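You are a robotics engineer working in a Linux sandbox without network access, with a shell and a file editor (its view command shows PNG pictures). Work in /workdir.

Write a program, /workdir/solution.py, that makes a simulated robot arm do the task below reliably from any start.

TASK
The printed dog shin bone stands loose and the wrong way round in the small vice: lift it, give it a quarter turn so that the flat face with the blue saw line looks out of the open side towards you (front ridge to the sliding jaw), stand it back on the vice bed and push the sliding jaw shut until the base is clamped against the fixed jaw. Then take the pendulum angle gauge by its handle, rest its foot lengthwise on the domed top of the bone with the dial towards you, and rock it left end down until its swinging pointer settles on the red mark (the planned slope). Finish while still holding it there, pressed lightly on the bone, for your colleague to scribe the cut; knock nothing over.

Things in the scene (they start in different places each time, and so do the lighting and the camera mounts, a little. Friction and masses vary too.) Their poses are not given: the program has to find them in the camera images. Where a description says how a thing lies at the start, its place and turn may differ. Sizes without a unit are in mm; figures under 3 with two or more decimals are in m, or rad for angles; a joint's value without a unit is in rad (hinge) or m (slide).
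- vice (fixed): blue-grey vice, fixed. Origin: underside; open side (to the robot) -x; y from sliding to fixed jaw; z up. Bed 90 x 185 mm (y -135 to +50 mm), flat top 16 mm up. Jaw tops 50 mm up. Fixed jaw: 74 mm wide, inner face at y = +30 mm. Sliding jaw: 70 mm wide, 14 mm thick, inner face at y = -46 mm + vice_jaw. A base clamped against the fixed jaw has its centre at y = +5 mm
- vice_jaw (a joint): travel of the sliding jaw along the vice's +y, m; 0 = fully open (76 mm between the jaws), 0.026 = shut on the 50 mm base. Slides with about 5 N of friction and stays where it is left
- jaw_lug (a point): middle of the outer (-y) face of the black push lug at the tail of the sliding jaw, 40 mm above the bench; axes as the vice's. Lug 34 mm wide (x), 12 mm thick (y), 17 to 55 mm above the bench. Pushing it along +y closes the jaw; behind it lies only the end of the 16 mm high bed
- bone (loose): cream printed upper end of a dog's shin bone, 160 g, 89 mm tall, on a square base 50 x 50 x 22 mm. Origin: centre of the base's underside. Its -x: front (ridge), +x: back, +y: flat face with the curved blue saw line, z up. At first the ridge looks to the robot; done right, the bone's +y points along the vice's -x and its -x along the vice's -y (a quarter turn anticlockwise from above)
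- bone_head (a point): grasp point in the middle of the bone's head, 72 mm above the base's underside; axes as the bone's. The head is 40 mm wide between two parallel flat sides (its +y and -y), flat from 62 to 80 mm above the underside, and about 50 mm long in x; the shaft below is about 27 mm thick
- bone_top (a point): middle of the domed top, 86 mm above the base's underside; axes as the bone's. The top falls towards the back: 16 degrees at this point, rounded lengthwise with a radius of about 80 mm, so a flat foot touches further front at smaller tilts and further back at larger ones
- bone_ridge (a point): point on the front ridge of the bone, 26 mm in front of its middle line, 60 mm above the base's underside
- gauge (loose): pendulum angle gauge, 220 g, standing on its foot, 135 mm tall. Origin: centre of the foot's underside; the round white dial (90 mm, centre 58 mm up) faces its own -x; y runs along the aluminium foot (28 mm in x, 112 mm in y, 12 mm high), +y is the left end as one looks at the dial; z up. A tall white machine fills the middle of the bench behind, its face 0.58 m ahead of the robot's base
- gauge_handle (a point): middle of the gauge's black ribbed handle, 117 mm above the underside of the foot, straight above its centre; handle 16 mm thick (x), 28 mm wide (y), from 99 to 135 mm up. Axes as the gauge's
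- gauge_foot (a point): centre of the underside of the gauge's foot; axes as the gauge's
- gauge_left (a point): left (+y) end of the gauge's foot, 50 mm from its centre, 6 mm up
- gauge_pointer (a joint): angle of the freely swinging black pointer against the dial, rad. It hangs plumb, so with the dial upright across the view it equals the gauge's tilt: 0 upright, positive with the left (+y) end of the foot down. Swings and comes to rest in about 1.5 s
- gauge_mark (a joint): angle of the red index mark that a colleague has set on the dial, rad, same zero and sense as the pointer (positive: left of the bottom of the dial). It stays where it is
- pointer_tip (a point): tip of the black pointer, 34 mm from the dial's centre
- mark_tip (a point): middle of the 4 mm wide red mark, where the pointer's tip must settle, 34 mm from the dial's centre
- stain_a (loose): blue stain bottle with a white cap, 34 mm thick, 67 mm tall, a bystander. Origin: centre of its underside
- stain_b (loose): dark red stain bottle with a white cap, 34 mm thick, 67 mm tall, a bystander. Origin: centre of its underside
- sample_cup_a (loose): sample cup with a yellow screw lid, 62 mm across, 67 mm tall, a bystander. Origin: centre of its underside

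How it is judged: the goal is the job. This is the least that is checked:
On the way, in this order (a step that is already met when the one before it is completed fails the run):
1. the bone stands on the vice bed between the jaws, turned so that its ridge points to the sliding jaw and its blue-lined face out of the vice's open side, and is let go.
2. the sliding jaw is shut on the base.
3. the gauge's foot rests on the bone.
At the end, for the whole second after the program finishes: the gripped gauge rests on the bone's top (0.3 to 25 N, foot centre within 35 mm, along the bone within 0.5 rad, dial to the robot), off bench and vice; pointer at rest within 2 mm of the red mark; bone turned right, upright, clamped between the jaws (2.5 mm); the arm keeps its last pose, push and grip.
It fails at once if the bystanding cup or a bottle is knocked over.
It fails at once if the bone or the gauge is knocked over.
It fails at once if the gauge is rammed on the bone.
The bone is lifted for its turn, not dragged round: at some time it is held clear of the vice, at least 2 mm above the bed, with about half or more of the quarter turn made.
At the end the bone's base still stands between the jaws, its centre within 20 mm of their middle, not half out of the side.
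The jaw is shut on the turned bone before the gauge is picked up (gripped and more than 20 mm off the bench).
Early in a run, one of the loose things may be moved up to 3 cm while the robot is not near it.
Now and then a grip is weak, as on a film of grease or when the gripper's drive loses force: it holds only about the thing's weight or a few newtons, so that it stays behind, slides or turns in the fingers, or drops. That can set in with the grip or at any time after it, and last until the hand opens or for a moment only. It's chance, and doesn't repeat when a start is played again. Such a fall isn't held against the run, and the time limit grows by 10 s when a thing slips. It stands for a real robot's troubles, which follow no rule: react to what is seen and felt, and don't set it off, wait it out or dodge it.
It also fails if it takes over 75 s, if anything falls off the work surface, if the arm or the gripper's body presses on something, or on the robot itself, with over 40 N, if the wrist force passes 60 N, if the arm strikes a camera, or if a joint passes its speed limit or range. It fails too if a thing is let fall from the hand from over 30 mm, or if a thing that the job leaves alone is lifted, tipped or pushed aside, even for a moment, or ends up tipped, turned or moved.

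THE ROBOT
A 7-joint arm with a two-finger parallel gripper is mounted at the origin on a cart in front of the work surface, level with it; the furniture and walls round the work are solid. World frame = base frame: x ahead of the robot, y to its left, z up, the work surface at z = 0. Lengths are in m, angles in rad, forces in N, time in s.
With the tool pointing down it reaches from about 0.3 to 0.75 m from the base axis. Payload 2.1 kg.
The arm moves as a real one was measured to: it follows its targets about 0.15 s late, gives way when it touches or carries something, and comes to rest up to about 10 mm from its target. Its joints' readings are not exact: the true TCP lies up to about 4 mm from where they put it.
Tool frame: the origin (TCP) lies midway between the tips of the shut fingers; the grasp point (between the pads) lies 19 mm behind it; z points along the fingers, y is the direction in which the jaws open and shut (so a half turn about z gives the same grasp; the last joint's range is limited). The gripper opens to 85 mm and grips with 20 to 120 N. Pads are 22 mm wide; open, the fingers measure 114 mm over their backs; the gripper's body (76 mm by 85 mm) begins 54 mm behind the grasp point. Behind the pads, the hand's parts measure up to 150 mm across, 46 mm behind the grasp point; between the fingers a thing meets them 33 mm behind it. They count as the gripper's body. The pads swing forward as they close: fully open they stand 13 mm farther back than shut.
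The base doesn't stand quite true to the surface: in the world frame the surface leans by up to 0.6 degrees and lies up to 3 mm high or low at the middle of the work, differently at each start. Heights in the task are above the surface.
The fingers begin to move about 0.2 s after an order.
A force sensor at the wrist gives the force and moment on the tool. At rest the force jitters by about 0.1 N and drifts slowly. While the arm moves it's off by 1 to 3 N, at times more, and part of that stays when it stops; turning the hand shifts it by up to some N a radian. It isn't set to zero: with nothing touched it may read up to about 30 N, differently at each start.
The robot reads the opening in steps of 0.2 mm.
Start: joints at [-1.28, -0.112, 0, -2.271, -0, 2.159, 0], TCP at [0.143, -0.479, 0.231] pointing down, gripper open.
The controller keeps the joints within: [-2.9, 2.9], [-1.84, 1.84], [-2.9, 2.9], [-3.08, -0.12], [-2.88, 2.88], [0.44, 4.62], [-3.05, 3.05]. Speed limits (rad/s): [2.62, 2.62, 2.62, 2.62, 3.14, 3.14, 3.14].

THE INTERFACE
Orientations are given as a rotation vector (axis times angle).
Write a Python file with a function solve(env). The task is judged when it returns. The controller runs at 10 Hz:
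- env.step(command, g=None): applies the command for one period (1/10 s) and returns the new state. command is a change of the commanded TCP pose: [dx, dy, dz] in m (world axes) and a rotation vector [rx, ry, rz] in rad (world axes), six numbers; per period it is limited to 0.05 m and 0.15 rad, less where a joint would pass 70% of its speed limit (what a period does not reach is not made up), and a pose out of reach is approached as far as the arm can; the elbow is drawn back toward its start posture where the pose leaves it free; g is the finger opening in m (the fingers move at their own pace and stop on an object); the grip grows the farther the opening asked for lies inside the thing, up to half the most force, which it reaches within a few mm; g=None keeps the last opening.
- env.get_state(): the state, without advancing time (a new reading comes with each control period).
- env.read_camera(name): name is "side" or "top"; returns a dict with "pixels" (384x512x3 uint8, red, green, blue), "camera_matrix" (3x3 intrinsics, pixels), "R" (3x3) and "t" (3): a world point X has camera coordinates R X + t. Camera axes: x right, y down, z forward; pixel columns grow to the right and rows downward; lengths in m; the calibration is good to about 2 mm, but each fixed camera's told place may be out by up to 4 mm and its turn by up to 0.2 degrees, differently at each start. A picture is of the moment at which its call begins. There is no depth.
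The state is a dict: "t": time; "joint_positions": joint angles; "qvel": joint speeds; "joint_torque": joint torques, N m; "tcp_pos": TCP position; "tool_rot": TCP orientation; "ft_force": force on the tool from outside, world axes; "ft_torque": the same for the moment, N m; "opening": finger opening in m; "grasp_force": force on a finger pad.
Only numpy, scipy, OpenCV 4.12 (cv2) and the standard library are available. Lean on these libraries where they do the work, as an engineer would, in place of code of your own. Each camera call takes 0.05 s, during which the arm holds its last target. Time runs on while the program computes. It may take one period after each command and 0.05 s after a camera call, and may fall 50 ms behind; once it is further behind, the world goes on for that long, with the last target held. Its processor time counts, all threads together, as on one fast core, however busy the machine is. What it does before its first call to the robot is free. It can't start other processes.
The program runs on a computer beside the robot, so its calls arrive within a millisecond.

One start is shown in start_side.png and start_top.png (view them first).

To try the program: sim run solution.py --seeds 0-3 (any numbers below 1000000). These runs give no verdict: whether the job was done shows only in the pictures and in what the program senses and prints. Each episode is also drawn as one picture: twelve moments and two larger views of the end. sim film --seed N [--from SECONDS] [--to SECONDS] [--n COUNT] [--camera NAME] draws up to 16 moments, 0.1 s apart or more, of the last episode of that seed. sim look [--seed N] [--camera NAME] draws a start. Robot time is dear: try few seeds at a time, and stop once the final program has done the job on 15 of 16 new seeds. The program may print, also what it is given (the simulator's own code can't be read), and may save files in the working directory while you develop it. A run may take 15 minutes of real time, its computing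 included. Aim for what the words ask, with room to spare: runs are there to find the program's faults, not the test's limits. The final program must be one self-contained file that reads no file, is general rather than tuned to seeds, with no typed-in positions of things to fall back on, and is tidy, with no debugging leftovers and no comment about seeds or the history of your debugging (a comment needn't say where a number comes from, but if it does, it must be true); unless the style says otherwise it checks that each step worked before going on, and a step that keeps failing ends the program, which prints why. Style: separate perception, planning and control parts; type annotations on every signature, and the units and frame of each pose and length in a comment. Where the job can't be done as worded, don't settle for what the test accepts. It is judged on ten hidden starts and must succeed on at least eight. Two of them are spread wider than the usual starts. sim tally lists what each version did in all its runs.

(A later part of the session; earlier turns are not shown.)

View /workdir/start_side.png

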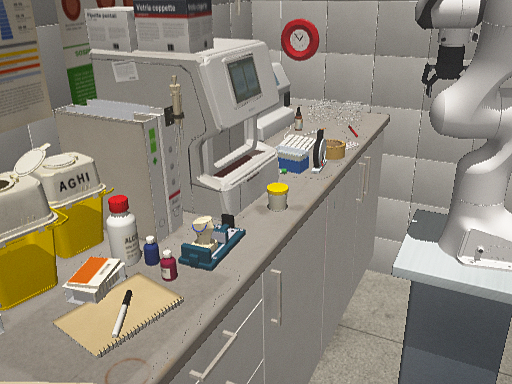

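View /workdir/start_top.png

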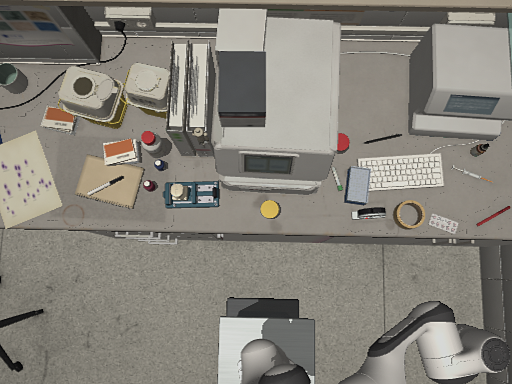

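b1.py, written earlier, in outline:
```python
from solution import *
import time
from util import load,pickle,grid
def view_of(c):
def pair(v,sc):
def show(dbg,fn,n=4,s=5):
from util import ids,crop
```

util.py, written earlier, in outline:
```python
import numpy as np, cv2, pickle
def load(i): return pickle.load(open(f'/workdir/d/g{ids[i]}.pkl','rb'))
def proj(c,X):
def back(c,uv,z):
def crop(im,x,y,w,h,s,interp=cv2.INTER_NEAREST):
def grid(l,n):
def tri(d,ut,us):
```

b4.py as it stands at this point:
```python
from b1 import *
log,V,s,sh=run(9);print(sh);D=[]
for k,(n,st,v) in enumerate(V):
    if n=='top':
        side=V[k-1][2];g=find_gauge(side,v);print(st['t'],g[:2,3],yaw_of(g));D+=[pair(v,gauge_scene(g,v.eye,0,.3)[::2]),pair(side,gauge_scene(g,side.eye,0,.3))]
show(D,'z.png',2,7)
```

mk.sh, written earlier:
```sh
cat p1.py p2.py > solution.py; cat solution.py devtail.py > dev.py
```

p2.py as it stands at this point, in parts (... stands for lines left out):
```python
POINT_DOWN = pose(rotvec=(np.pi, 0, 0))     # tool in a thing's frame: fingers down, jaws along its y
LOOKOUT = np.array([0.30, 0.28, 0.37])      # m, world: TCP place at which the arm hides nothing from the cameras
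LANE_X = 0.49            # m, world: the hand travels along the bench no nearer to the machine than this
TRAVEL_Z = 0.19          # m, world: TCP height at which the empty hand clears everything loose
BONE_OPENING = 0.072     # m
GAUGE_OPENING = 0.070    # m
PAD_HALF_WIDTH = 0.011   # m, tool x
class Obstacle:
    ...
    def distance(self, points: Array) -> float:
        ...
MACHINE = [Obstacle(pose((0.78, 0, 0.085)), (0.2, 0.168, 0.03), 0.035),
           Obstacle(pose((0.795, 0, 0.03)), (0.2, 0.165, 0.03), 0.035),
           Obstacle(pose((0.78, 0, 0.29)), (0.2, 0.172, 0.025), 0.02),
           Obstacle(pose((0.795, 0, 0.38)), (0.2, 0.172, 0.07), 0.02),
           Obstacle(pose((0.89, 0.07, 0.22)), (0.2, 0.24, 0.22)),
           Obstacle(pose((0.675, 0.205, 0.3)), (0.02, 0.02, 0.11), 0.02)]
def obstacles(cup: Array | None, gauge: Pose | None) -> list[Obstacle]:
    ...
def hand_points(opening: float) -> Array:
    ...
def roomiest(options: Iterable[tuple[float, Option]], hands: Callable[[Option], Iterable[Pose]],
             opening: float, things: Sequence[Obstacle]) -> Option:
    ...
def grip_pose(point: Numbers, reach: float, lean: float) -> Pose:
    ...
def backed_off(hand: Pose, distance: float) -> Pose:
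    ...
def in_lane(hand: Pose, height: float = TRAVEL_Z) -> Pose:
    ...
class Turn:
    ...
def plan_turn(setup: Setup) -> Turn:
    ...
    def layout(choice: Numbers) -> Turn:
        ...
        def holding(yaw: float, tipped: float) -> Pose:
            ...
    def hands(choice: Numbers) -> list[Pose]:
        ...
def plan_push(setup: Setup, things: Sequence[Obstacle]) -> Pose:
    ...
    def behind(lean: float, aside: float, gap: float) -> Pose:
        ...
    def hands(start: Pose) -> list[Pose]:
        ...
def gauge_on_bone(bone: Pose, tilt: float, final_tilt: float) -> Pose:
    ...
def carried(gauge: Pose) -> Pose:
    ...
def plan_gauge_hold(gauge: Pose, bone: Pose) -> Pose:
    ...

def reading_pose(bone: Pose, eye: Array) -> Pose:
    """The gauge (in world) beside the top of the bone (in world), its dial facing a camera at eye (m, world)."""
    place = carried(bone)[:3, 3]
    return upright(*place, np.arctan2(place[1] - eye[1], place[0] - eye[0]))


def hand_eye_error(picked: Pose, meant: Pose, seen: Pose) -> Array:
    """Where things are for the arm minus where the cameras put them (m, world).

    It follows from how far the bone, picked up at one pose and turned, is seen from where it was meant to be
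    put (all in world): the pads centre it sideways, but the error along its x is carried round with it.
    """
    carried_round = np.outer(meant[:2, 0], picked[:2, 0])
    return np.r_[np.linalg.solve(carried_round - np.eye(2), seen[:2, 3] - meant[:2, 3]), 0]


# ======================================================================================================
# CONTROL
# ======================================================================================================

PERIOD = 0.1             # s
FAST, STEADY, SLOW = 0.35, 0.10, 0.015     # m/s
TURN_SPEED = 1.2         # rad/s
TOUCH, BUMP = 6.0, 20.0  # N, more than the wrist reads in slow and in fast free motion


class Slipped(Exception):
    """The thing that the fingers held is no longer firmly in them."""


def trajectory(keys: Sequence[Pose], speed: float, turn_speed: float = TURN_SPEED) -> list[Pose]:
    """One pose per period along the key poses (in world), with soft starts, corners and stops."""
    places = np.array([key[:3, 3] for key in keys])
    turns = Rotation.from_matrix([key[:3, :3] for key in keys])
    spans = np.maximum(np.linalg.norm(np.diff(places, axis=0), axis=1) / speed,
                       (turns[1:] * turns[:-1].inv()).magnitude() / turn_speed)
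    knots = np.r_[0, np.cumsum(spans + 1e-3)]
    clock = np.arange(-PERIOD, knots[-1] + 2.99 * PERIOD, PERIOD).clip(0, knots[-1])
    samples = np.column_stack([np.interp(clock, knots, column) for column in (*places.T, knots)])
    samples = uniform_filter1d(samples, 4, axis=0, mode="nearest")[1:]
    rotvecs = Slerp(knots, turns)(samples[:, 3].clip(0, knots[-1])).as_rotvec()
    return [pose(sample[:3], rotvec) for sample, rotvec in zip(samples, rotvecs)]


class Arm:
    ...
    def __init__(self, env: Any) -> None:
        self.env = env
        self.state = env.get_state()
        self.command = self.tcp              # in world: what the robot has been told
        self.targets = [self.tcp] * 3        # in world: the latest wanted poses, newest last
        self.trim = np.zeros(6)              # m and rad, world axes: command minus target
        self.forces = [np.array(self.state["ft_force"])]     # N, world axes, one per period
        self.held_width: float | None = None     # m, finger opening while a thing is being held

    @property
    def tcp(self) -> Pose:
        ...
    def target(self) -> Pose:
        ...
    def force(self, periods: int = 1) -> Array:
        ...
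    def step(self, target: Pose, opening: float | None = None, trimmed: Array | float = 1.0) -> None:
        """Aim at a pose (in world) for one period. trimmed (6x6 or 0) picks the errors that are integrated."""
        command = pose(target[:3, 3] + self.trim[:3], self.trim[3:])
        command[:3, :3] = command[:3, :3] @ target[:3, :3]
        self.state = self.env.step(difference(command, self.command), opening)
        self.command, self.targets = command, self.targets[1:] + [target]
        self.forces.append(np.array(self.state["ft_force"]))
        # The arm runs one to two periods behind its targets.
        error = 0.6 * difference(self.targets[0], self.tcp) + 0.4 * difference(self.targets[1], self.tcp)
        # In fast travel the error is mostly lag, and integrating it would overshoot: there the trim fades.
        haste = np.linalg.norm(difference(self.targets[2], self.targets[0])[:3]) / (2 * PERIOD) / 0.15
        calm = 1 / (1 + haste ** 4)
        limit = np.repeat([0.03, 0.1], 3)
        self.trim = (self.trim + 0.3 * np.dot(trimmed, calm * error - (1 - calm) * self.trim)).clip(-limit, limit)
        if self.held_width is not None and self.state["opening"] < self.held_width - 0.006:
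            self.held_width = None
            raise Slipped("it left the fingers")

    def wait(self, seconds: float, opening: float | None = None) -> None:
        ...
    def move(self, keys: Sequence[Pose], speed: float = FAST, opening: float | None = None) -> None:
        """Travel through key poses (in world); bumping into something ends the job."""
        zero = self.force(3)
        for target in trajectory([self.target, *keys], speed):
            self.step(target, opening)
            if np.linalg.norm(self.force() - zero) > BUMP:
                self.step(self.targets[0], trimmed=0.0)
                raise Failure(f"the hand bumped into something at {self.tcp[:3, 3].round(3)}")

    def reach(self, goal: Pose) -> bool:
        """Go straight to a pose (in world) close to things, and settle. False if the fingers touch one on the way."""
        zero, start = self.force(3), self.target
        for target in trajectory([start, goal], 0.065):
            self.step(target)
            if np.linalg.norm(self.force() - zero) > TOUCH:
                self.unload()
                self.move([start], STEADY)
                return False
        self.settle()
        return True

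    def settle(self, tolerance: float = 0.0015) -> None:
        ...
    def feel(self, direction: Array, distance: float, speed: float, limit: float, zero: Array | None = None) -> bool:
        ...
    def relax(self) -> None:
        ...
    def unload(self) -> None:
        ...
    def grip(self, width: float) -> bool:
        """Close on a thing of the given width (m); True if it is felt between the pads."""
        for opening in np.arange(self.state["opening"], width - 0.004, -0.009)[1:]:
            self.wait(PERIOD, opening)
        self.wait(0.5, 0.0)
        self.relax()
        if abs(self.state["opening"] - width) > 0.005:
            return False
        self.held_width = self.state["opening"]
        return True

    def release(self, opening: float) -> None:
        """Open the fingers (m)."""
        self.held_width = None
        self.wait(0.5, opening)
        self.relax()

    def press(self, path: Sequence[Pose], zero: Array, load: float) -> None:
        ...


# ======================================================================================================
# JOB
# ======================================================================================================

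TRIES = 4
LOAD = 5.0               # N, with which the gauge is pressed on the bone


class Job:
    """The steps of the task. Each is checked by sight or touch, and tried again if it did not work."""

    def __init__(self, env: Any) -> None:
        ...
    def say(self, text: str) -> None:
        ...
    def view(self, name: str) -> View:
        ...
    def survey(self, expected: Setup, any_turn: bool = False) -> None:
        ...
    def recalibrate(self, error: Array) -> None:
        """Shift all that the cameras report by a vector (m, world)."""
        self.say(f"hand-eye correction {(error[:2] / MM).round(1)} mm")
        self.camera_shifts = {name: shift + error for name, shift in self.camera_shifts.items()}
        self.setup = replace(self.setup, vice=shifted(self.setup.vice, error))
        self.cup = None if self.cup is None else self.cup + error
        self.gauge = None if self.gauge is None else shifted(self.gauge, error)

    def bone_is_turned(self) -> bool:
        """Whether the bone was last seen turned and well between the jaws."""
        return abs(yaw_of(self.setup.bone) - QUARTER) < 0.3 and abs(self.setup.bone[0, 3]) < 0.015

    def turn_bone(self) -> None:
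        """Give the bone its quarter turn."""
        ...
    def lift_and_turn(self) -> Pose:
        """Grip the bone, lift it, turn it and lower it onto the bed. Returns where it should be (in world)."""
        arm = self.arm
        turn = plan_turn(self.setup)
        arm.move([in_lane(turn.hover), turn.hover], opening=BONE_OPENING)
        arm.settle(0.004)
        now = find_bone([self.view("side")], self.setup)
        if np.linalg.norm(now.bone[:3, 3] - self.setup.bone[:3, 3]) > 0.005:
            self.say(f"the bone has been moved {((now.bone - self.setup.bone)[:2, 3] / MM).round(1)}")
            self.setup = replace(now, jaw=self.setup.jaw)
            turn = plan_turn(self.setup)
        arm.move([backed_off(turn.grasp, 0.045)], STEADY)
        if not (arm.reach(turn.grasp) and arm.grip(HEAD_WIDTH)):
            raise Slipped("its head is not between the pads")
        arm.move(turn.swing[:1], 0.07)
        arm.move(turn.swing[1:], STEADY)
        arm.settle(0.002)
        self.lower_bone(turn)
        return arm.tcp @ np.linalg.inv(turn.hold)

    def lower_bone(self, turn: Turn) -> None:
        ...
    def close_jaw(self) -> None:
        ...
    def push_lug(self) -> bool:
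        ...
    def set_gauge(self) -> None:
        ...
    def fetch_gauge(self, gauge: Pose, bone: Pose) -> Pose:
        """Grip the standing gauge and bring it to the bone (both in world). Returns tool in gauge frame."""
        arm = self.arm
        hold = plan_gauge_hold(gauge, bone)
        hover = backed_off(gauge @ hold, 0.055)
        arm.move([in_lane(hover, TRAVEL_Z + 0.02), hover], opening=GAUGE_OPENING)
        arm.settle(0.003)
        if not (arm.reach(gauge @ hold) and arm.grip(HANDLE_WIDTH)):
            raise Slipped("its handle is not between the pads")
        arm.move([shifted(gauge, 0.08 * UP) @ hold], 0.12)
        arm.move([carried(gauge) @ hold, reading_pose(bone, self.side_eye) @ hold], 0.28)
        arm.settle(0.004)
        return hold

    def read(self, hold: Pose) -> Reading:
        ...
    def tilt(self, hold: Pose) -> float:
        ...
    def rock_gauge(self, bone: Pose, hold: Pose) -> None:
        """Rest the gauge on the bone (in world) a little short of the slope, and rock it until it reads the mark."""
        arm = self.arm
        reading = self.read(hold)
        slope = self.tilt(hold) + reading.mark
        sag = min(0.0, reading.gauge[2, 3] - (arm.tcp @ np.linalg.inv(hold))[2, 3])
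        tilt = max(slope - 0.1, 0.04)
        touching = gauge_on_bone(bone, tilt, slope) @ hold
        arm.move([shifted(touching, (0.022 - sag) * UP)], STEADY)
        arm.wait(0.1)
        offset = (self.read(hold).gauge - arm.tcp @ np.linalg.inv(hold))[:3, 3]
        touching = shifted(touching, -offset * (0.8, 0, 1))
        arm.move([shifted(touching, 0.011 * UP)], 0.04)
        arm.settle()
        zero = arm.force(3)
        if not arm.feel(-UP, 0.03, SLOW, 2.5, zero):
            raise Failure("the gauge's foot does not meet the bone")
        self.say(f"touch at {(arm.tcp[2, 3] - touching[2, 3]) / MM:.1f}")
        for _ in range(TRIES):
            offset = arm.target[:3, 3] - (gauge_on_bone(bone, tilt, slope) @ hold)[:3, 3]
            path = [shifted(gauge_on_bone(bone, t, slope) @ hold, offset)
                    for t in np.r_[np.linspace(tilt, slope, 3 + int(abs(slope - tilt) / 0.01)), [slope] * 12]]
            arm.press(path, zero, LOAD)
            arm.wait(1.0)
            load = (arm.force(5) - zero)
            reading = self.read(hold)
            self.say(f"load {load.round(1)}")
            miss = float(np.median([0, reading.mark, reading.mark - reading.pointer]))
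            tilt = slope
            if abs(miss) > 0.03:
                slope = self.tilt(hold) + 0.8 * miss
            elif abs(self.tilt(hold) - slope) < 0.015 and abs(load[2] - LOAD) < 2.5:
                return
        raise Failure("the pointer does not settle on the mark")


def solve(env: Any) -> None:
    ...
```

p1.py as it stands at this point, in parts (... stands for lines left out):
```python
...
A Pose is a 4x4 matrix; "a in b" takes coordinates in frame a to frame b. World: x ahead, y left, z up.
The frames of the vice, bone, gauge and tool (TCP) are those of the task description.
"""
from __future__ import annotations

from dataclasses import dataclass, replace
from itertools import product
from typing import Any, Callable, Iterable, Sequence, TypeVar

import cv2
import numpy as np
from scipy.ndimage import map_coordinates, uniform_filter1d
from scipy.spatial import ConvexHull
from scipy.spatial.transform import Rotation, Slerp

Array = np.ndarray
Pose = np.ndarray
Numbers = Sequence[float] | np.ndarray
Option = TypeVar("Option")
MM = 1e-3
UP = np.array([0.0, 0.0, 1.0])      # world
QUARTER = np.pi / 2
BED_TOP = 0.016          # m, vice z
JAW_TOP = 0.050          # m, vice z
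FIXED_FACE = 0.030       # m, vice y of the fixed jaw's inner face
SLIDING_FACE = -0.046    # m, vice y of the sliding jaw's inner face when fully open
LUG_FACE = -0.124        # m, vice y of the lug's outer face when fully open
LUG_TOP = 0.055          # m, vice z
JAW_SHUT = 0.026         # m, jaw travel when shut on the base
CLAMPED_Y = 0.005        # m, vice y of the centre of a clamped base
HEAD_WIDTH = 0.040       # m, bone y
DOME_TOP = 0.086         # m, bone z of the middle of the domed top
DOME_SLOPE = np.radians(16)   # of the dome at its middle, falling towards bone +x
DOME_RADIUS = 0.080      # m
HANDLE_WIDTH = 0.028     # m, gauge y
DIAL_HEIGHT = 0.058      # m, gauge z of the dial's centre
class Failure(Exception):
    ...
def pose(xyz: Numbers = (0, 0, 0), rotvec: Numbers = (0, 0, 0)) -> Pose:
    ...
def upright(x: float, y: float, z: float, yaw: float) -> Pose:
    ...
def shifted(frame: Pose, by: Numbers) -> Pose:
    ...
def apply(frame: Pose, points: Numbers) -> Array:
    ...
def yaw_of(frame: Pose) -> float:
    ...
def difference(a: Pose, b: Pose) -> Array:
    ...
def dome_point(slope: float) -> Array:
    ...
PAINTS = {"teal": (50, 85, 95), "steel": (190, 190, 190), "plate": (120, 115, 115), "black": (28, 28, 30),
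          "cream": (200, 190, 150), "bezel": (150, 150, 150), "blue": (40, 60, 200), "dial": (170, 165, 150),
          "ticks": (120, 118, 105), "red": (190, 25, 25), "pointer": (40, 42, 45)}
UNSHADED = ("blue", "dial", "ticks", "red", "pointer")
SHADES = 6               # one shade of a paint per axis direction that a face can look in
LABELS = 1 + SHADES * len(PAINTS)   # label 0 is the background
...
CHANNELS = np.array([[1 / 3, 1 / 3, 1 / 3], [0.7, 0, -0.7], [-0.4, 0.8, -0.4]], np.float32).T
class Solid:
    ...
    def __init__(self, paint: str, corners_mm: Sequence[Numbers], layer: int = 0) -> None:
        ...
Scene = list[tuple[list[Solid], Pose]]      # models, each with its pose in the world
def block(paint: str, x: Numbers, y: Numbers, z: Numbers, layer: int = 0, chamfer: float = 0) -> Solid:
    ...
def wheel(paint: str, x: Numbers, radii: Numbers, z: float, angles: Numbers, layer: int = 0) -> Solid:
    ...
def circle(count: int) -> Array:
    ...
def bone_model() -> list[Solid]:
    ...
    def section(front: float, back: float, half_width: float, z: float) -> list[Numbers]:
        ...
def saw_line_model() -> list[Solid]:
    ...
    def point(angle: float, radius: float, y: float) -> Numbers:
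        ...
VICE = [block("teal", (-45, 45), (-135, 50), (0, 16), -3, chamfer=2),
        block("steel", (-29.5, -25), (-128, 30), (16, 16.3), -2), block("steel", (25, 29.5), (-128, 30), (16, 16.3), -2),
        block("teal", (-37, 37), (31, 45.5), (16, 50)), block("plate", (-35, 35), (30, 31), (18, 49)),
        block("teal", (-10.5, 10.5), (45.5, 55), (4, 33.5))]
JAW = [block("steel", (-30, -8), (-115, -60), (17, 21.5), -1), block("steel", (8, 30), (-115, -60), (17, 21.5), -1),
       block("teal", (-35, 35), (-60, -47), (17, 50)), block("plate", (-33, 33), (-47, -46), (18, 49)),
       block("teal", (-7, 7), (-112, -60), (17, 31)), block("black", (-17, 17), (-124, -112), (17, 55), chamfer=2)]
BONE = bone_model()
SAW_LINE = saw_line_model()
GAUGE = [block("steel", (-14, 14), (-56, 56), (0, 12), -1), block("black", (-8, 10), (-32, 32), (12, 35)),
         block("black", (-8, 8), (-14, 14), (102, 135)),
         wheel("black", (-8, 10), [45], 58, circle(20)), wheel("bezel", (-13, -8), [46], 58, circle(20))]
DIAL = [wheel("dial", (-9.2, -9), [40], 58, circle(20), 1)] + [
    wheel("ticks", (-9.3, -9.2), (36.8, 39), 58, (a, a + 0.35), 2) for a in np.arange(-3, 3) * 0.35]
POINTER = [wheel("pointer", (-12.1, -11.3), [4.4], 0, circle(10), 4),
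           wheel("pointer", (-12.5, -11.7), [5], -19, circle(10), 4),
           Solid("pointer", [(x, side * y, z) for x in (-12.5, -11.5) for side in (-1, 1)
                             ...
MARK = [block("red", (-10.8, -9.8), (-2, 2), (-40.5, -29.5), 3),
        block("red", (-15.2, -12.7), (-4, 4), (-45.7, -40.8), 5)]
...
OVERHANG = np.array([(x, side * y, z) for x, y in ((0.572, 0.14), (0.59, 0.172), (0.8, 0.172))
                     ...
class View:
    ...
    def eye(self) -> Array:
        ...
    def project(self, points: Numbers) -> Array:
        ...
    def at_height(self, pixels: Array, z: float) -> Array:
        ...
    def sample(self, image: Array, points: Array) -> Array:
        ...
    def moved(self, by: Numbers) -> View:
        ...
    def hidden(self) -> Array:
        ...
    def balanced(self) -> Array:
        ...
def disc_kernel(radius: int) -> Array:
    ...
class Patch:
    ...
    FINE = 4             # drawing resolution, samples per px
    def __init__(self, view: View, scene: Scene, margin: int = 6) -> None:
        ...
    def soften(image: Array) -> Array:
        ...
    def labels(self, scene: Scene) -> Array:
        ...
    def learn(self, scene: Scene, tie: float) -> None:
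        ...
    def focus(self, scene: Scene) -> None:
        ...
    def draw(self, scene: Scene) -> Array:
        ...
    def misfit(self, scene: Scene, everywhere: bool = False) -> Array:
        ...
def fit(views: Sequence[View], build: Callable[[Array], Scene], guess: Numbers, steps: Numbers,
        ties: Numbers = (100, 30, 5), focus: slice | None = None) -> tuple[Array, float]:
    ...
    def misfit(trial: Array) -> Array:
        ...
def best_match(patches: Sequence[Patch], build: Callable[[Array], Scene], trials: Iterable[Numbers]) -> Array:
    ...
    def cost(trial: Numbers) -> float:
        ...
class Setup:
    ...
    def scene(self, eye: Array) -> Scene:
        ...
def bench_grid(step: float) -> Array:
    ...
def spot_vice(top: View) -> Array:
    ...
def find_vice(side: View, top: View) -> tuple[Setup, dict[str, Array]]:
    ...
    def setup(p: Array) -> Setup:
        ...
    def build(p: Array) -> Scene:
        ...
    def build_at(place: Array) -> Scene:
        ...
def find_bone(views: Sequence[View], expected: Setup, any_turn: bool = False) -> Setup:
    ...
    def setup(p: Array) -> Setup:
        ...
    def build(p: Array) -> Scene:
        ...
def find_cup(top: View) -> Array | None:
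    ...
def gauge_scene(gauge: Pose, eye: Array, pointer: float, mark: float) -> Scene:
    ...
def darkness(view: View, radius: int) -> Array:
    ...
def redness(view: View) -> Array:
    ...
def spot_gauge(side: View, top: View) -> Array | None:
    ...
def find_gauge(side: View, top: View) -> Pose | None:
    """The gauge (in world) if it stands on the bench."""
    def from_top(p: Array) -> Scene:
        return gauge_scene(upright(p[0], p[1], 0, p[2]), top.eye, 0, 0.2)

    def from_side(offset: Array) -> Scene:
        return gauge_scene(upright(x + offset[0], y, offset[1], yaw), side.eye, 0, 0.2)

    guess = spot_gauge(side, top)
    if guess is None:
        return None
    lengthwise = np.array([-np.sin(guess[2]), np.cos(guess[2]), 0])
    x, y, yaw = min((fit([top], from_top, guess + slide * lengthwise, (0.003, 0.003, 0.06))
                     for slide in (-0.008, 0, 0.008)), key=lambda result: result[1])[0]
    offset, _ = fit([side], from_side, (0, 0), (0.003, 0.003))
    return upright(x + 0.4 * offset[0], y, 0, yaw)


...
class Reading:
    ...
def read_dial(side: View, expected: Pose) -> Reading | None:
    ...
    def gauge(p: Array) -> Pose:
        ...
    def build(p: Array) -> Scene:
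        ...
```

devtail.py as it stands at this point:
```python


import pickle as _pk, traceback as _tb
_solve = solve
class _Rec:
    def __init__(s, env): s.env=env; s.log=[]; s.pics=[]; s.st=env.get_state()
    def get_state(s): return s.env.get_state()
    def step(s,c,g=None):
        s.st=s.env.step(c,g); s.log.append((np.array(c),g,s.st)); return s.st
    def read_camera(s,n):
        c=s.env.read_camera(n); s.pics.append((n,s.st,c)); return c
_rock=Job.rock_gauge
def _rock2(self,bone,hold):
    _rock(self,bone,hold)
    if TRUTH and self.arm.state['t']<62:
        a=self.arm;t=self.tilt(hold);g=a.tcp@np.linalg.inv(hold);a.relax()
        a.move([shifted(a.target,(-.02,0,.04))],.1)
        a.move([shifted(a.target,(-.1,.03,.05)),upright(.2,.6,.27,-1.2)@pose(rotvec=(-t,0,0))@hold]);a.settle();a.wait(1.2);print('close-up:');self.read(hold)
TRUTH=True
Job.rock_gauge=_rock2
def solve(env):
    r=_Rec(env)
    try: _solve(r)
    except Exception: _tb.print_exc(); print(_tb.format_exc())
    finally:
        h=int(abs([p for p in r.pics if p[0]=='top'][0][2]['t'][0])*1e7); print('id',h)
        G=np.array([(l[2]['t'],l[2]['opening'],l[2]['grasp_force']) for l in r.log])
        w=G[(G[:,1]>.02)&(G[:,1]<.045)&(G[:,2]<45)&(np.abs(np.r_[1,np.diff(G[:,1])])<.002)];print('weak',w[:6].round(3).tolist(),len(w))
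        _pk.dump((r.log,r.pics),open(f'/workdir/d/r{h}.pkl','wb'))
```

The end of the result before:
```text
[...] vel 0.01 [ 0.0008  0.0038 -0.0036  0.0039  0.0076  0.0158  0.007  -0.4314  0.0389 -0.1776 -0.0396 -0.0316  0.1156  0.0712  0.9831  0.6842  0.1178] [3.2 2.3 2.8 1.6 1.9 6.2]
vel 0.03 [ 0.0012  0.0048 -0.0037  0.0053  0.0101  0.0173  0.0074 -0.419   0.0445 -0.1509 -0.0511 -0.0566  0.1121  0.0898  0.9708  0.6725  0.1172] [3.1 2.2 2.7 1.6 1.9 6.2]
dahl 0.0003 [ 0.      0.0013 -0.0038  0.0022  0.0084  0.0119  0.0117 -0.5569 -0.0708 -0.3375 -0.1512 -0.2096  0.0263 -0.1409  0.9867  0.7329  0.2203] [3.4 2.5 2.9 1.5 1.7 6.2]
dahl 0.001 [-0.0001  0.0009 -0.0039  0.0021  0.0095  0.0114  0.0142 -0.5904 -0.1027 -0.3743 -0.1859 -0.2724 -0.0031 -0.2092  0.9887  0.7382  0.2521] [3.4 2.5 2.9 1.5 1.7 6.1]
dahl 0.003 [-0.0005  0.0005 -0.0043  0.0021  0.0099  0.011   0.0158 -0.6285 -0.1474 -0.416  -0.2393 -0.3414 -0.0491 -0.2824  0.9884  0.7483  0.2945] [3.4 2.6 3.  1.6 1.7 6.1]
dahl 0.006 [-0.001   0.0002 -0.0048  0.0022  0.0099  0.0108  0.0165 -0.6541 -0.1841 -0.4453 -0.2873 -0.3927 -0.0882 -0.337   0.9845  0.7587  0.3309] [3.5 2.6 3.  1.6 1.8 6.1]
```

```bash
cd /workdir; cat > fr2.py <<'E'
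from b1 import *
from util import plot
S_=[]
for i in(21,9,23,2):
    log,pics=pickle.load(open(f'd/r{ids[i]}.pkl','rb'));s0=pics[0][1];C=pose(s0['tcp_pos'],s0['tool_rot']);Cs=[];X=[]
    for c,g,s in log[:440]:
        R=pose(rotvec=c[3:])[:3,:3]@C[:3,:3];C=pose(C[:3,3]+c[:3]);C[:3,:3]=R;Cs.append(C);X.append(pose(s['tcp_pos'],s['tool_rot']))
    E=np.array([difference(Cs[k],X[k])-.91*difference(Cs[k],Cs[k-1])-.75*difference(Cs[k-1],Cs[k-2]) for k in range(2,len(Cs))])
    c=np.array([l[0] for l in log[:440]]);qd=np.abs([l[2]['qvel'] for l in log[:440]]);print(i,np.linalg.norm(c[:,:3],axis=1).max(),np.linalg.norm(c[:,3:],axis=1).max(),np.linalg.norm(c[:,3:],axis=1).argmax(),qd.max(0).round(2),qd.argmax(0))
    S_+=[('e%d'%i,E[:,:3]*1e3),('r',E[:,3:])]
plot(np.arange(438)*.1,S_,'z.png',H=160)
E
python3 fr2.py
```

View /workdir/z.png

```text
21 0.03509749614461277 0.13717104393132493 343 [0.71 1.04 0.6  1.4  0.86 0.92 1.9 ] [ 12 146 324 430  23 249 326]
9 0.0352348020153808 0.1322378591209543 169 [1.58 1.04 1.65 0.85 1.15 0.95 2.2 ] [427 228 427  25 354 331 418]
23 0.035193926764121405 0.13017178337610374 93 [0.84 1.07 1.34 0.86 1.09 1.33 2.21] [439 256 439  25 278 257 433]
2 0.03541134107076669 0.13800518095041123 88 [0.7  1.13 0.65 0.74 1.5  1.19 2.14] [ 12 238  87   5  24 239  87]
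```

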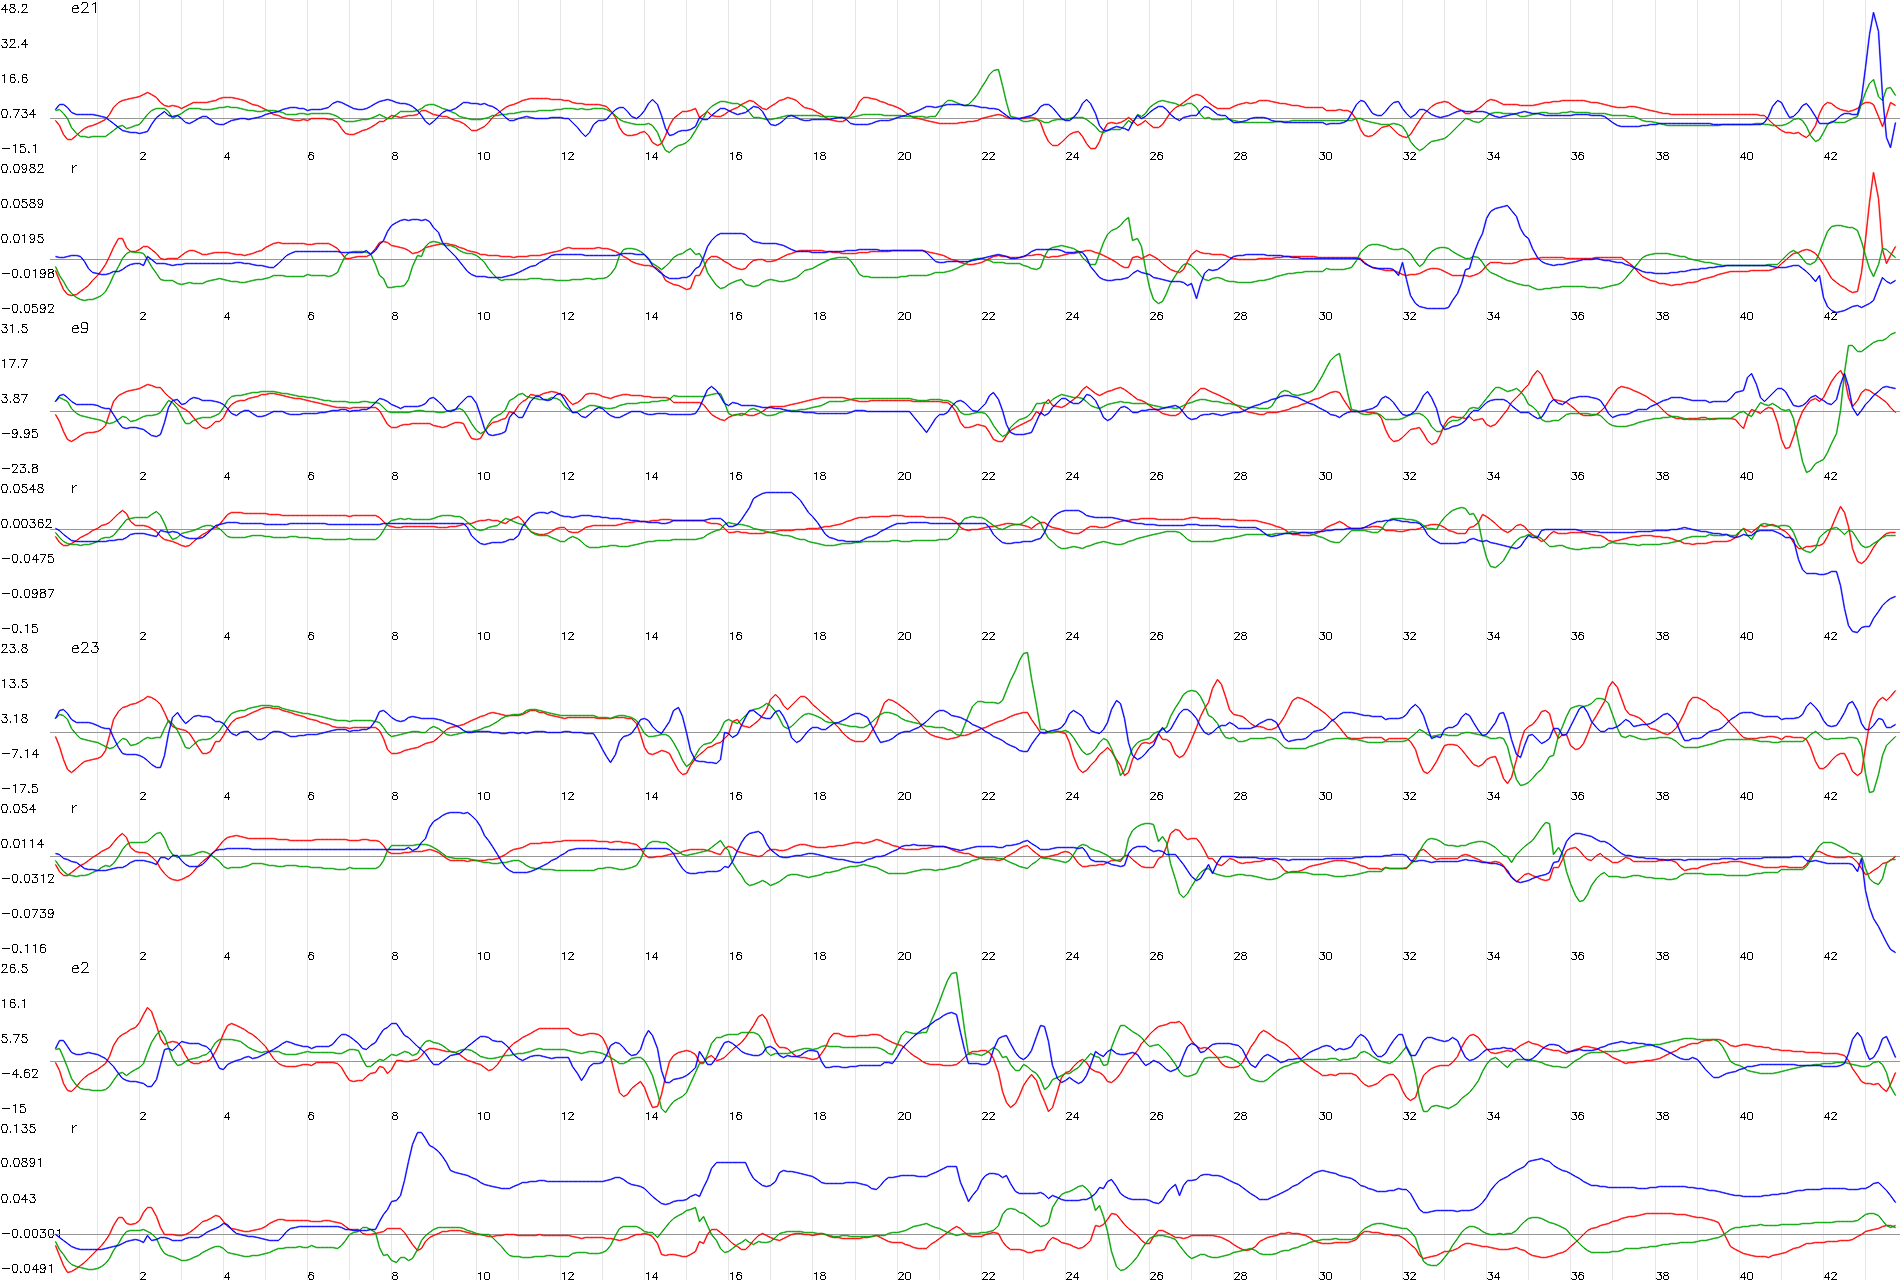

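```bash
cd /workdir; cat > ch.py <<'E'
from util import *
def sh(a,b):
    a=cv2.GaussianBlur(a,(5,5),.8);b=cv2.GaussianBlur(b,(5,5),.8);gy,gx=np.gradient(b)
    A=np.c_[gx.ravel(),gy.ravel(),b.ravel(),np.ones(b.size)];w=np.ones(b.size)
    for _ in range(5):
        x=np.linalg.lstsq(A*w[:,None],a.ravel()*w,rcond=None)[0];w=1/np.sqrt(1+((A@x-a.ravel())/1.5)**2)**2
    return (-x[:2]/x[2]).round(3)
for i in(0,3,5):
    im=load(i)['side']['pixels'].astype(np.float32)
    for y,x in((100,190),(60,20),(30,410),(230,400),(250,255)):
        w=im[y:y+60,x:x+50];print(i,(x,y),sh(w[...,0],w[...,1]),sh(w[...,2],w[...,1]))
E
python3 ch.py
```

```text
0 (190, 100) [-0.005  0.014] [ 0.024 -0.005]
0 (20, 60) [-1.131  0.146] [ 0.133 -0.02 ]
0 (410, 30) [ 0.006 -0.004] [-0.015  0.017]
0 (400, 230) [0.005 0.029] [ 0.015 -0.019]
0 (255, 250) [ 0.065 -0.032] [-0.037 -0.032]
3 (190, 100) [-0.01   0.009] [0.004 0.016]
3 (20, 60) [-0.102  0.009] [ 0.108 -0.077]
3 (410, 30) [-0.001 -0.006] [-0.012  0.017]
3 (400, 230) [-0.026 -0.007] [ 0.01  -0.007]
3 (255, 250) [0.045 0.023] [-0.037 -0.018]
5 (190, 100) [0.012 0.054] [ 0.017 -0.041]
5 (20, 60) [-0.106 -0.033] [0.148 0.06 ]
5 (410, 30) [0.006 0.004] [-0.023  0.023]
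5 (400, 230) [-0.05  -0.021] [0.01  0.041]
5 (255, 250) [0.06  0.058] [-0.05  -0.049]
```

```bash
cd /workdir; python3 - <<'E'
s=open('p2.py').read()
s=s.replace('''def hand_eye_error''','''def parking_spot(gauge: Pose, origin: Pose, setup: Setup, cup: Array | None) -> Pose:
    """The nearest free place on the bench for the carried gauge, which was picked up at origin (all in world)."""
    things = obstacles(cup, None) + [Obstacle(setup.vice @ pose((0, -0.04, 0.03)), (0.045, 0.095, 0.03))]
    foot = np.array(list(product((-0.016, 0.016), np.linspace(-0.056, 0.056, 7), [0.03])))     # m, gauge frame
    spots = [upright(LANE_X, y, 0, 0) for y in np.arange(origin[1, 3], setup.vice[1, 3], 0.01)]
    free = [spot for spot in spots if min(thing.distance(apply(spot, foot)) for thing in things) > 0.025]
    return min([origin] + free, key=lambda spot: np.linalg.norm(spot[:2, 3] - gauge[:2, 3]))


def hand_eye_error''')
s=s.replace('''class Slipped(Exception):
    """The thing that the fingers held is no longer firmly in them."""
''','''FIRM_GRIP = 45.0         # N on a pad; a sound grip reads about 60
# The arm's links in modified Denavit-Hartenberg form: a (m), d (m), twist (quarter turns).
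LINKS = ((0, 0.333, 0), (0, 0, -1), (0, 0.316, 1), (0.0825, 0, 1), (-0.0825, 0.384, -1), (0, 0, 1), (0.088, 0, 1))
JOINT_PACE = 0.5 * np.array([2.62] * 4 + [3.14] * 3)     # rad/s, half the limits


class NoHold(Exception):
    """The fingers do not have the thing, or no longer have it."""


class WeakGrip(Exception):
    """The thing is still between the fingers, but the force on the pads has dropped."""
''').replace("fast free motion\n\n\nFIRM","fast free motion\nFIRM")
s=s.replace("Slipped","NoHold")
s=s.replace('''while a thing is being held
''','''while a thing is being held
        self.wary = False                    # whether a drop in the pads' force is to raise WeakGrip
''')
s=s.replace('''            self.held_width = None
            raise NoHold("it left the fingers")
''','''            self.held_width, self.wary = None, False
            raise NoHold("it left the fingers")
        if self.wary and self.state["grasp_force"] < FIRM_GRIP:
            self.wary = False
            raise WeakGrip(f"the grip is down to {self.state['grasp_force']:.0f} N")

    def jacobian(self) -> Array:
        """TCP velocity and turning rate (world axes) per unit speed of each joint."""
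        link, columns = np.eye(4), []
        for (a, d, twist), angle in zip(LINKS, self.state["joint_positions"]):
            link = link @ pose((a, 0, 0), (twist * QUARTER, 0, 0)) @ upright(0, 0, d, angle)
            columns.append(np.r_[np.cross(link[:3, 2], self.state["tcp_pos"] - link[:3, 3]), link[:3, 2]])
        return np.array(columns).T

    def paced(self, keys: Sequence[Pose], speed: float) -> Iterator[Pose]:
        """One target per period through key poses (in world), slowed where a joint would have to hurry."""
        at, duration = trajectory([self.target, *keys], speed)
        clock = 0.0
        while clock < duration - 1e-6:
            joint_steps = np.linalg.pinv(self.jacobian()) @ difference(at(clock + PERIOD), at(clock))
            clock += PERIOD / max(1.0, np.max(np.abs(joint_steps) / (JOINT_PACE * PERIOD)))
            yield at(clock)
''')
a=s.index('def trajectory');b=s.index('class Arm')
s=s[:a]+'''def trajectory(keys: Sequence[Pose], speed: float) -> tuple[Callable[[float], Pose], float]:
    """Pose (in world) against time (s) through key poses, with soft starts, corners and stops; and its duration."""
    places = np.array([key[:3, 3] for key in keys])
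    turns = Rotation.from_matrix([key[:3, :3] for key in keys])
    spans = np.maximum(np.linalg.norm(np.diff(places, axis=0), axis=1) / speed,
                       (turns[1:] * turns[:-1].inv()).magnitude() / TURN_SPEED)
    knots = np.r_[0, np.cumsum(spans + 1e-3)]
    turning = Slerp(knots, turns)
    blend = 0.3          # s, over which the motion is averaged

    def at(clock: float) -> Pose:
        recent = (clock - np.linspace(0, blend, 7)).clip(0, knots[-1])
        place = [np.interp(recent, knots, column).mean() for column in places.T]
        return pose(place, turning(min(recent.mean(), knots[-1])).as_rotvec())

    return at, knots[-1] + blend


'''+s[b:]
s=s.replace("for target in trajectory([self.target, *keys], speed):","for target in self.paced(keys, speed):")
s=s.replace('''        for target in trajectory([start, goal], 0.065):
            self.step(target)
            if np.linalg.norm(self.force() - zero) > TOUCH:
                self.unload()
                self.move([start], STEADY)
                return False
''','''        for key, speed in ((backed_off(goal, 0.008), 0.065), (goal, 0.025)):
            for target in self.paced([key], speed):
                self.step(target)
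                if np.linalg.norm(self.force() - zero) > TOUCH:
                    self.unload()
                    self.move([start], STEADY)
                    return False
''')
s=s.replace('"""Go straight to a pose (in world) close to things, and settle. False if the fingers touch one on the way."""','"""Advance, fingers first, to a pose (in world) close to things. False, and back, if they touch one."""')
s=s.replace('''        self.held_width = self.state["opening"]
''','''        self.held_width, self.wary = self.state["opening"], True
''')
s=s.replace('''        self.held_width = None
        self.wait(0.5, opening)''','''        self.held_width, self.wary = None, False
        self.wait(0.5, opening)''')
s=s.replace('''        arm.move(turn.swing[:1], 0.07)
''','''        try:
            arm.move([shifted(turn.grasp, 0.01 * UP)], 0.04)
            arm.move(turn.swing[:1], 0.08)
        except WeakGrip as weak:
            self.put_down(turn.grasp)
            raise NoHold(f"{weak}, so it was put back") from weak
        arm.wary = False     # from here on, finishing the turn is the quickest way to put the bone down square
''')
s=s.replace('''    def bone_is_turned''','''    def put_down(self, hand: Pose) -> None:
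        """Lower the held thing, which may have slid in the fingers, by touch towards a tool pose (in world)."""
        arm = self.arm
        height = min(arm.tcp[2, 3] - hand[2, 3], 0.025)      # m
        if np.linalg.norm(arm.tcp[:2, 3] - hand[:2, 3]) > 0.015:
            arm.move([shifted(hand, (arm.tcp[2, 3] - hand[2, 3]) * UP), shifted(hand, height * UP)], 0.25)
        else:
            arm.move([shifted(hand, height * UP)], 0.2)
        arm.feel(-UP, height + 0.002, 0.04, 4.0)
        arm.relax()

    def bone_is_turned''')
s=s.replace('''        arm.move([shifted(gauge, 0.08 * UP) @ hold], 0.12)
        arm.move([carried(gauge) @ hold, reading_pose(bone, self.side_eye) @ hold], 0.28)
        arm.settle(0.004)
        return hold
''','''        try:
            arm.move([shifted(gauge, 0.01 * UP) @ hold], 0.04)
            arm.move([shifted(gauge, 0.08 * UP) @ hold], 0.14)
            arm.move([carried(gauge) @ hold, reading_pose(bone, self.side_eye) @ hold], 0.28)
            arm.wait(0.3)
        except WeakGrip as weak:
            self.put_down(parking_spot(arm.tcp @ np.linalg.inv(hold), gauge, self.setup, self.cup) @ hold)
            raise NoHold(f"{weak}, so it was put down") from weak
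        arm.wary = False     # from here on, the bone is the nearest thing to rest the gauge on
        return hold
''')
s=s.replace("LOAD = 5.0 ","LOAD = 5.5 ").replace("abs(load[2] - LOAD) < 2.5","abs(load[2] - LOAD) < 2.0")
s=s.replace("if abs(miss) > 0.03:\n                slope = self.tilt(hold) + 0.8 * miss","if abs(miss) > 0.04:\n                slope = self.tilt(hold) + 0.7 * miss")
s=s.replace('''        reading = self.read(hold)
        slope = self.tilt(hold) + reading.mark
        sag = min(0.0, reading.gauge[2, 3] - (arm.tcp @ np.linalg.inv(hold))[2, 3])
''','''        slopes = []
        for _ in range(2):
            arm.wait(PERIOD)
            reading = self.read(hold)
            slopes.append(self.tilt(hold) + reading.mark)
        slope = float(np.mean(slopes))
        sag = min(0.0, reading.gauge[2, 3] - (arm.tcp @ np.linalg.inv(hold))[2, 3])
''')
open('p2.py','w').write(s)
s=open('p1.py').read()
s=s.replace("Iterable, Sequence","Iterable, Iterator, Sequence").replace(", uniform_filter1d","")
s=s.replace("""    lengthwise = np.array([-np.sin(guess[2]), np.cos(guess[2]), 0])
    x, y, yaw = min((fit([top], from_top, guess + slide * lengthwise, (0.003, 0.003, 0.06))
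                     for slide in (-0.008, 0, 0.008)), key=lambda result: result[1])[0]
""","""    (x, y, yaw), _ = fit([top], from_top, guess, (0.003, 0.003, 0.06), (100, 100, 100, 30, 5))
""")
open('p1.py','w').write(s)
s=open('devtail.py').read()
s=s.replace("a.wait(1.2)","a.wait(2.0)").replace("upright(.2,.6,.27,-1.2)","upright(.2,.6,.25,-1.2)")
s=s.replace("        s.st=s.env.step(c,g);","""        if g is not None: s.g=g
        held=s.st['grasp_force']>50 and s.st['opening']>.02
        if held and s.g==0 and not s.was: s.n+=1; s.t0=s.st['t']; s.w=s.st['opening']; s.was=True
        if s.g: s.was=False
        for n,dt,dur,extra in FAULT:
            if s.was and s.n==n and dt<=s.st['t']-s.t0: g=s.w+extra if s.st['t']-s.t0<dt+dur else s.g
        s.st=s.env.step(c,g);""").replace("s.log=[];","s.log=[]; s.g=None; s.n=0; s.was=False;").replace("class _Rec:","FAULT=[]\nclass _Rec:")
open('devtail.py','w').write(s)
E
sh mk.sh; python3 b4.py; (cat dev.py; echo "FAULT=[(1,2.3,9,.004)];TRUTH=False") > f1.py; sim run f1.py --seeds 14,17;  (cat dev.py; echo "FAULT=[(2,2.8,9,.003)];TRUTH=False") > f2.py; sim run f2.py --seeds 10,18
```

```text
{'top': array([-0.00181064,  0.00292508,  0.        ]), 'side': array([ 0.00191018, -0.00305214,  0.00604781])}
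0.0 [ 0.54810872 -0.09402056] 0.6161781888586806
11.3917 [ 0.56491184 -0.08869244] 0.45525608436762294
24.65 [ 0.56494081 -0.08869251] 0.4548216540817001
35.6 [ 0.57282617 -0.10310546] 0.4449026273107755
seed 14: ran (43.29 s, 2.19 s of it while the program computed)
  peaks (forces smoothed over 0.04 s; joint_speed as a share of its limit): {'wrist_N': 5.78, 'joint_speed': 0.4}
  printed:
    [14.0 s] bone lowered to -5.7 mm from the planned height
    [16.7 s] jaw 0.5 mm; bone at (-0.5, -9.9) mm in the vice, turned 1.06 rad (misfit 9.9)
    [18.8 s] the bone has been moved [-1.1 -8.4]
    [22.3 s] no hold on the bone: its head is not between the pads
    [25.0 s] jaw 1.1 mm; bone at (-0.8, -10.5) mm in the vice, turned 0.51 rad (misfit 10.0)
    [27.0 s] the bone has been moved [ 1.1 -7.3]
    [30.6 s] no hold on the bone: its head is not between the pads
    [33.2 s] jaw 0.2 mm; bone at (-15.1, 0.6) mm in the vice, turned -0.06 rad (misfit 9.2)
    [38.8 s] no hold on the bone: its head is not between the pads
    [41.5 s] jaw 0.2 mm; bone at (-14.8, 0.8) mm in the vice, turned -0.06 rad (misfit 9.0)
    stopped: the bone could not be turned
    id 773355
    weak [[10.242, 0.043, 0.0], [10.342, 0.043, 0.0], [10.442, 0.043, 0.0], [10.542, 0.043, 0.0], [10.642, 0.043, 0.0], [10.742, 0.043, 0.0]] 45
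seed 17: ran (38.71 s, 1.46 s of it while the program computed)
  peaks (forces smoothed over 0.04 s; joint_speed as a share of its limit): {'wrist_N': 18.48, 'joint_speed': 0.41}
  printed:
    [13.9 s] bone lowered to -0.5 mm from the planned height
    [16.6 s] jaw 5.6 mm; bone at (-3.6, 3.7) mm in the vice, turned 1.68 rad (misfit 8.9)
    [16.6 s] hand-eye correction [ 3.5 -2.4] mm
    [23.8 s] stop True at [-1.2 -4.  35.1]
    [27.0 s] jaw 20.5 mm; bone at (11.2, -14.2) mm in the vice, turned 1.61 rad (misfit 8.8)
    [33.8 s] stop True at [-0.7 -3.7 35.1]
    [37.0 s] jaw 21.3 mm; bone at (17.3, 0.7) mm in the vice, turned 1.88 rad (misfit 8.4)
    stopped: the bone is no longer standing right
    id 736981
    weak [[10.067, 0.043, 0.0], [10.167, 0.043, 0.0], [10.267, 0.043, 0.0], [10.367, 0.043, 0.0], [10.467, 0.043, 0.0], [10.567, 0.043, 0.0]] 41
seed 14 drawn, picture: /workdir/pics/film_55_14.png
seed 17 drawn, picture: /workdir/pics/film_55_17.png
2 run
seed 10: ran (64.58 s, 2.43 s of it while the program computed)
  peaks (forces smoothed over 0.04 s; joint_speed as a share of its limit): {'wrist_N': 18.01, 'joint_speed': 0.4}
  printed:
    [13.7 s] bone lowered to -1.4 mm from the planned height
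    [16.4 s] jaw 3.5 mm; bone at (-2.7, 0.8) mm in the vice, turned 1.62 rad (misfit 5.6)
    [16.4 s] hand-eye correction [ 1.7 -2.3] mm
    [23.8 s] stop True at [-1.  -5.1 34.5]
    [27.0 s] jaw 25.0 mm; bone at (-2.6, 5.2) mm in the vice, turned 1.64 rad (misfit 5.7)
    [37.9 s] no hold on the gauge: the grip is down to 0 N, so it was put down
    [41.0 s] jaw 24.9 mm; bone at (-2.7, 5.2) mm in the vice, turned 1.63 rad (misfit 5.6)
    [45.8 s] no hold on the gauge: its handle is not between the pads
    [48.3 s] jaw 24.9 mm; bone at (-2.6, 5.2) mm in the vice, turned 1.62 rad (misfit 5.6)
    [53.0 s] no hold on the gauge: its handle is not between the pads
    [55.5 s] jaw 24.9 mm; bone at (-2.6, 5.2) mm in the vice, turned 1.63 rad (misfit 5.6)
    [60.4 s] no hold on the gauge: its handle is not between the pads
    [62.9 s] jaw 25.0 mm; bone at (-2.6, 5.2) mm in the vice, turned 1.62 rad (misfit 5.6)
    stopped: the gauge could not be held
    id 552815
    weak [[36.067, 0.03, 0.0], [36.167, 0.03, 0.0], [36.267, 0.03, 0.0], [36.367, 0.03, 0.0], [36.467, 0.03, 0.0], [36.567, 0.03, 0.0]] 21
seed 18: ran (68.88 s, 1.73 s of it while the program computed)
  peaks (forces smoothed over 0.04 s; joint_speed as a share of its limit): {'wrist_N': 18.12, 'joint_speed': 0.41}
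  printed:
    [14.3 s] bone lowered to -1.1 mm from the planned height
    [17.1 s] jaw 1.0 mm; bone at (-4.1, -0.0) mm in the vice, turned 1.63 rad (misfit 7.8)
    [17.1 s] hand-eye correction [ 2.7 -2.2] mm
    [24.3 s] stop True at [ 0.1 -5.6 35.4]
    [27.5 s] jaw 25.2 mm; bone at (-4.6, 4.4) mm in the vice, turned 1.63 rad (misfit 7.7)
    [34.9 s] no hold on the gauge: the grip is down to 33 N, so it was put down
    [38.6 s] jaw 25.2 mm; bone at (-4.7, 4.6) mm in the vice, turned 1.65 rad (misfit 7.7)
    [45.4 s] no hold on the gauge: the grip is down to 9 N, so it was put down
    [49.1 s] jaw 25.1 mm; bone at (-4.7, 4.6) mm in the vice, turned 1.65 rad (misfit 7.7)
    [59.6 s] mark 0.173 pointer 0.011 shift [-0.9  0.  -3.5] tilt -0.002 total 0.170
    [59.7 s] mark 0.172 pointer 0.007 shift [-0.9  0.  -3.7] tilt -0.001 total 0.171
    [60.9 s] mark 0.112 pointer 0.006 shift [-3.2  0.  -3.3] tilt 0.066 total 0.178
    [64.0 s] touch at -2.1
    [67.5 s] mark -0.012 pointer -0.018 shift [-2.6  0.  -4. ] tilt 0.183 total 0.172
    [67.5 s] load [-0.3  2.1  4.4]
    [67.5 s] done: the gauge is held on the bone with its pointer on the mark
    id 785861
    weak [[34.208, 0.027, 32.711], [34.308, 0.028, 31.246], [34.408, 0.028, 31.21], [34.508, 0.028, 31.198], [34.608, 0.028, 31.197], [34.708, 0.028, 31.196]] 22
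seed 10 drawn, picture: /workdir/pics/film_57_10.png
seed 18 drawn, picture: /workdir/pics/film_57_18.png
2 run
```

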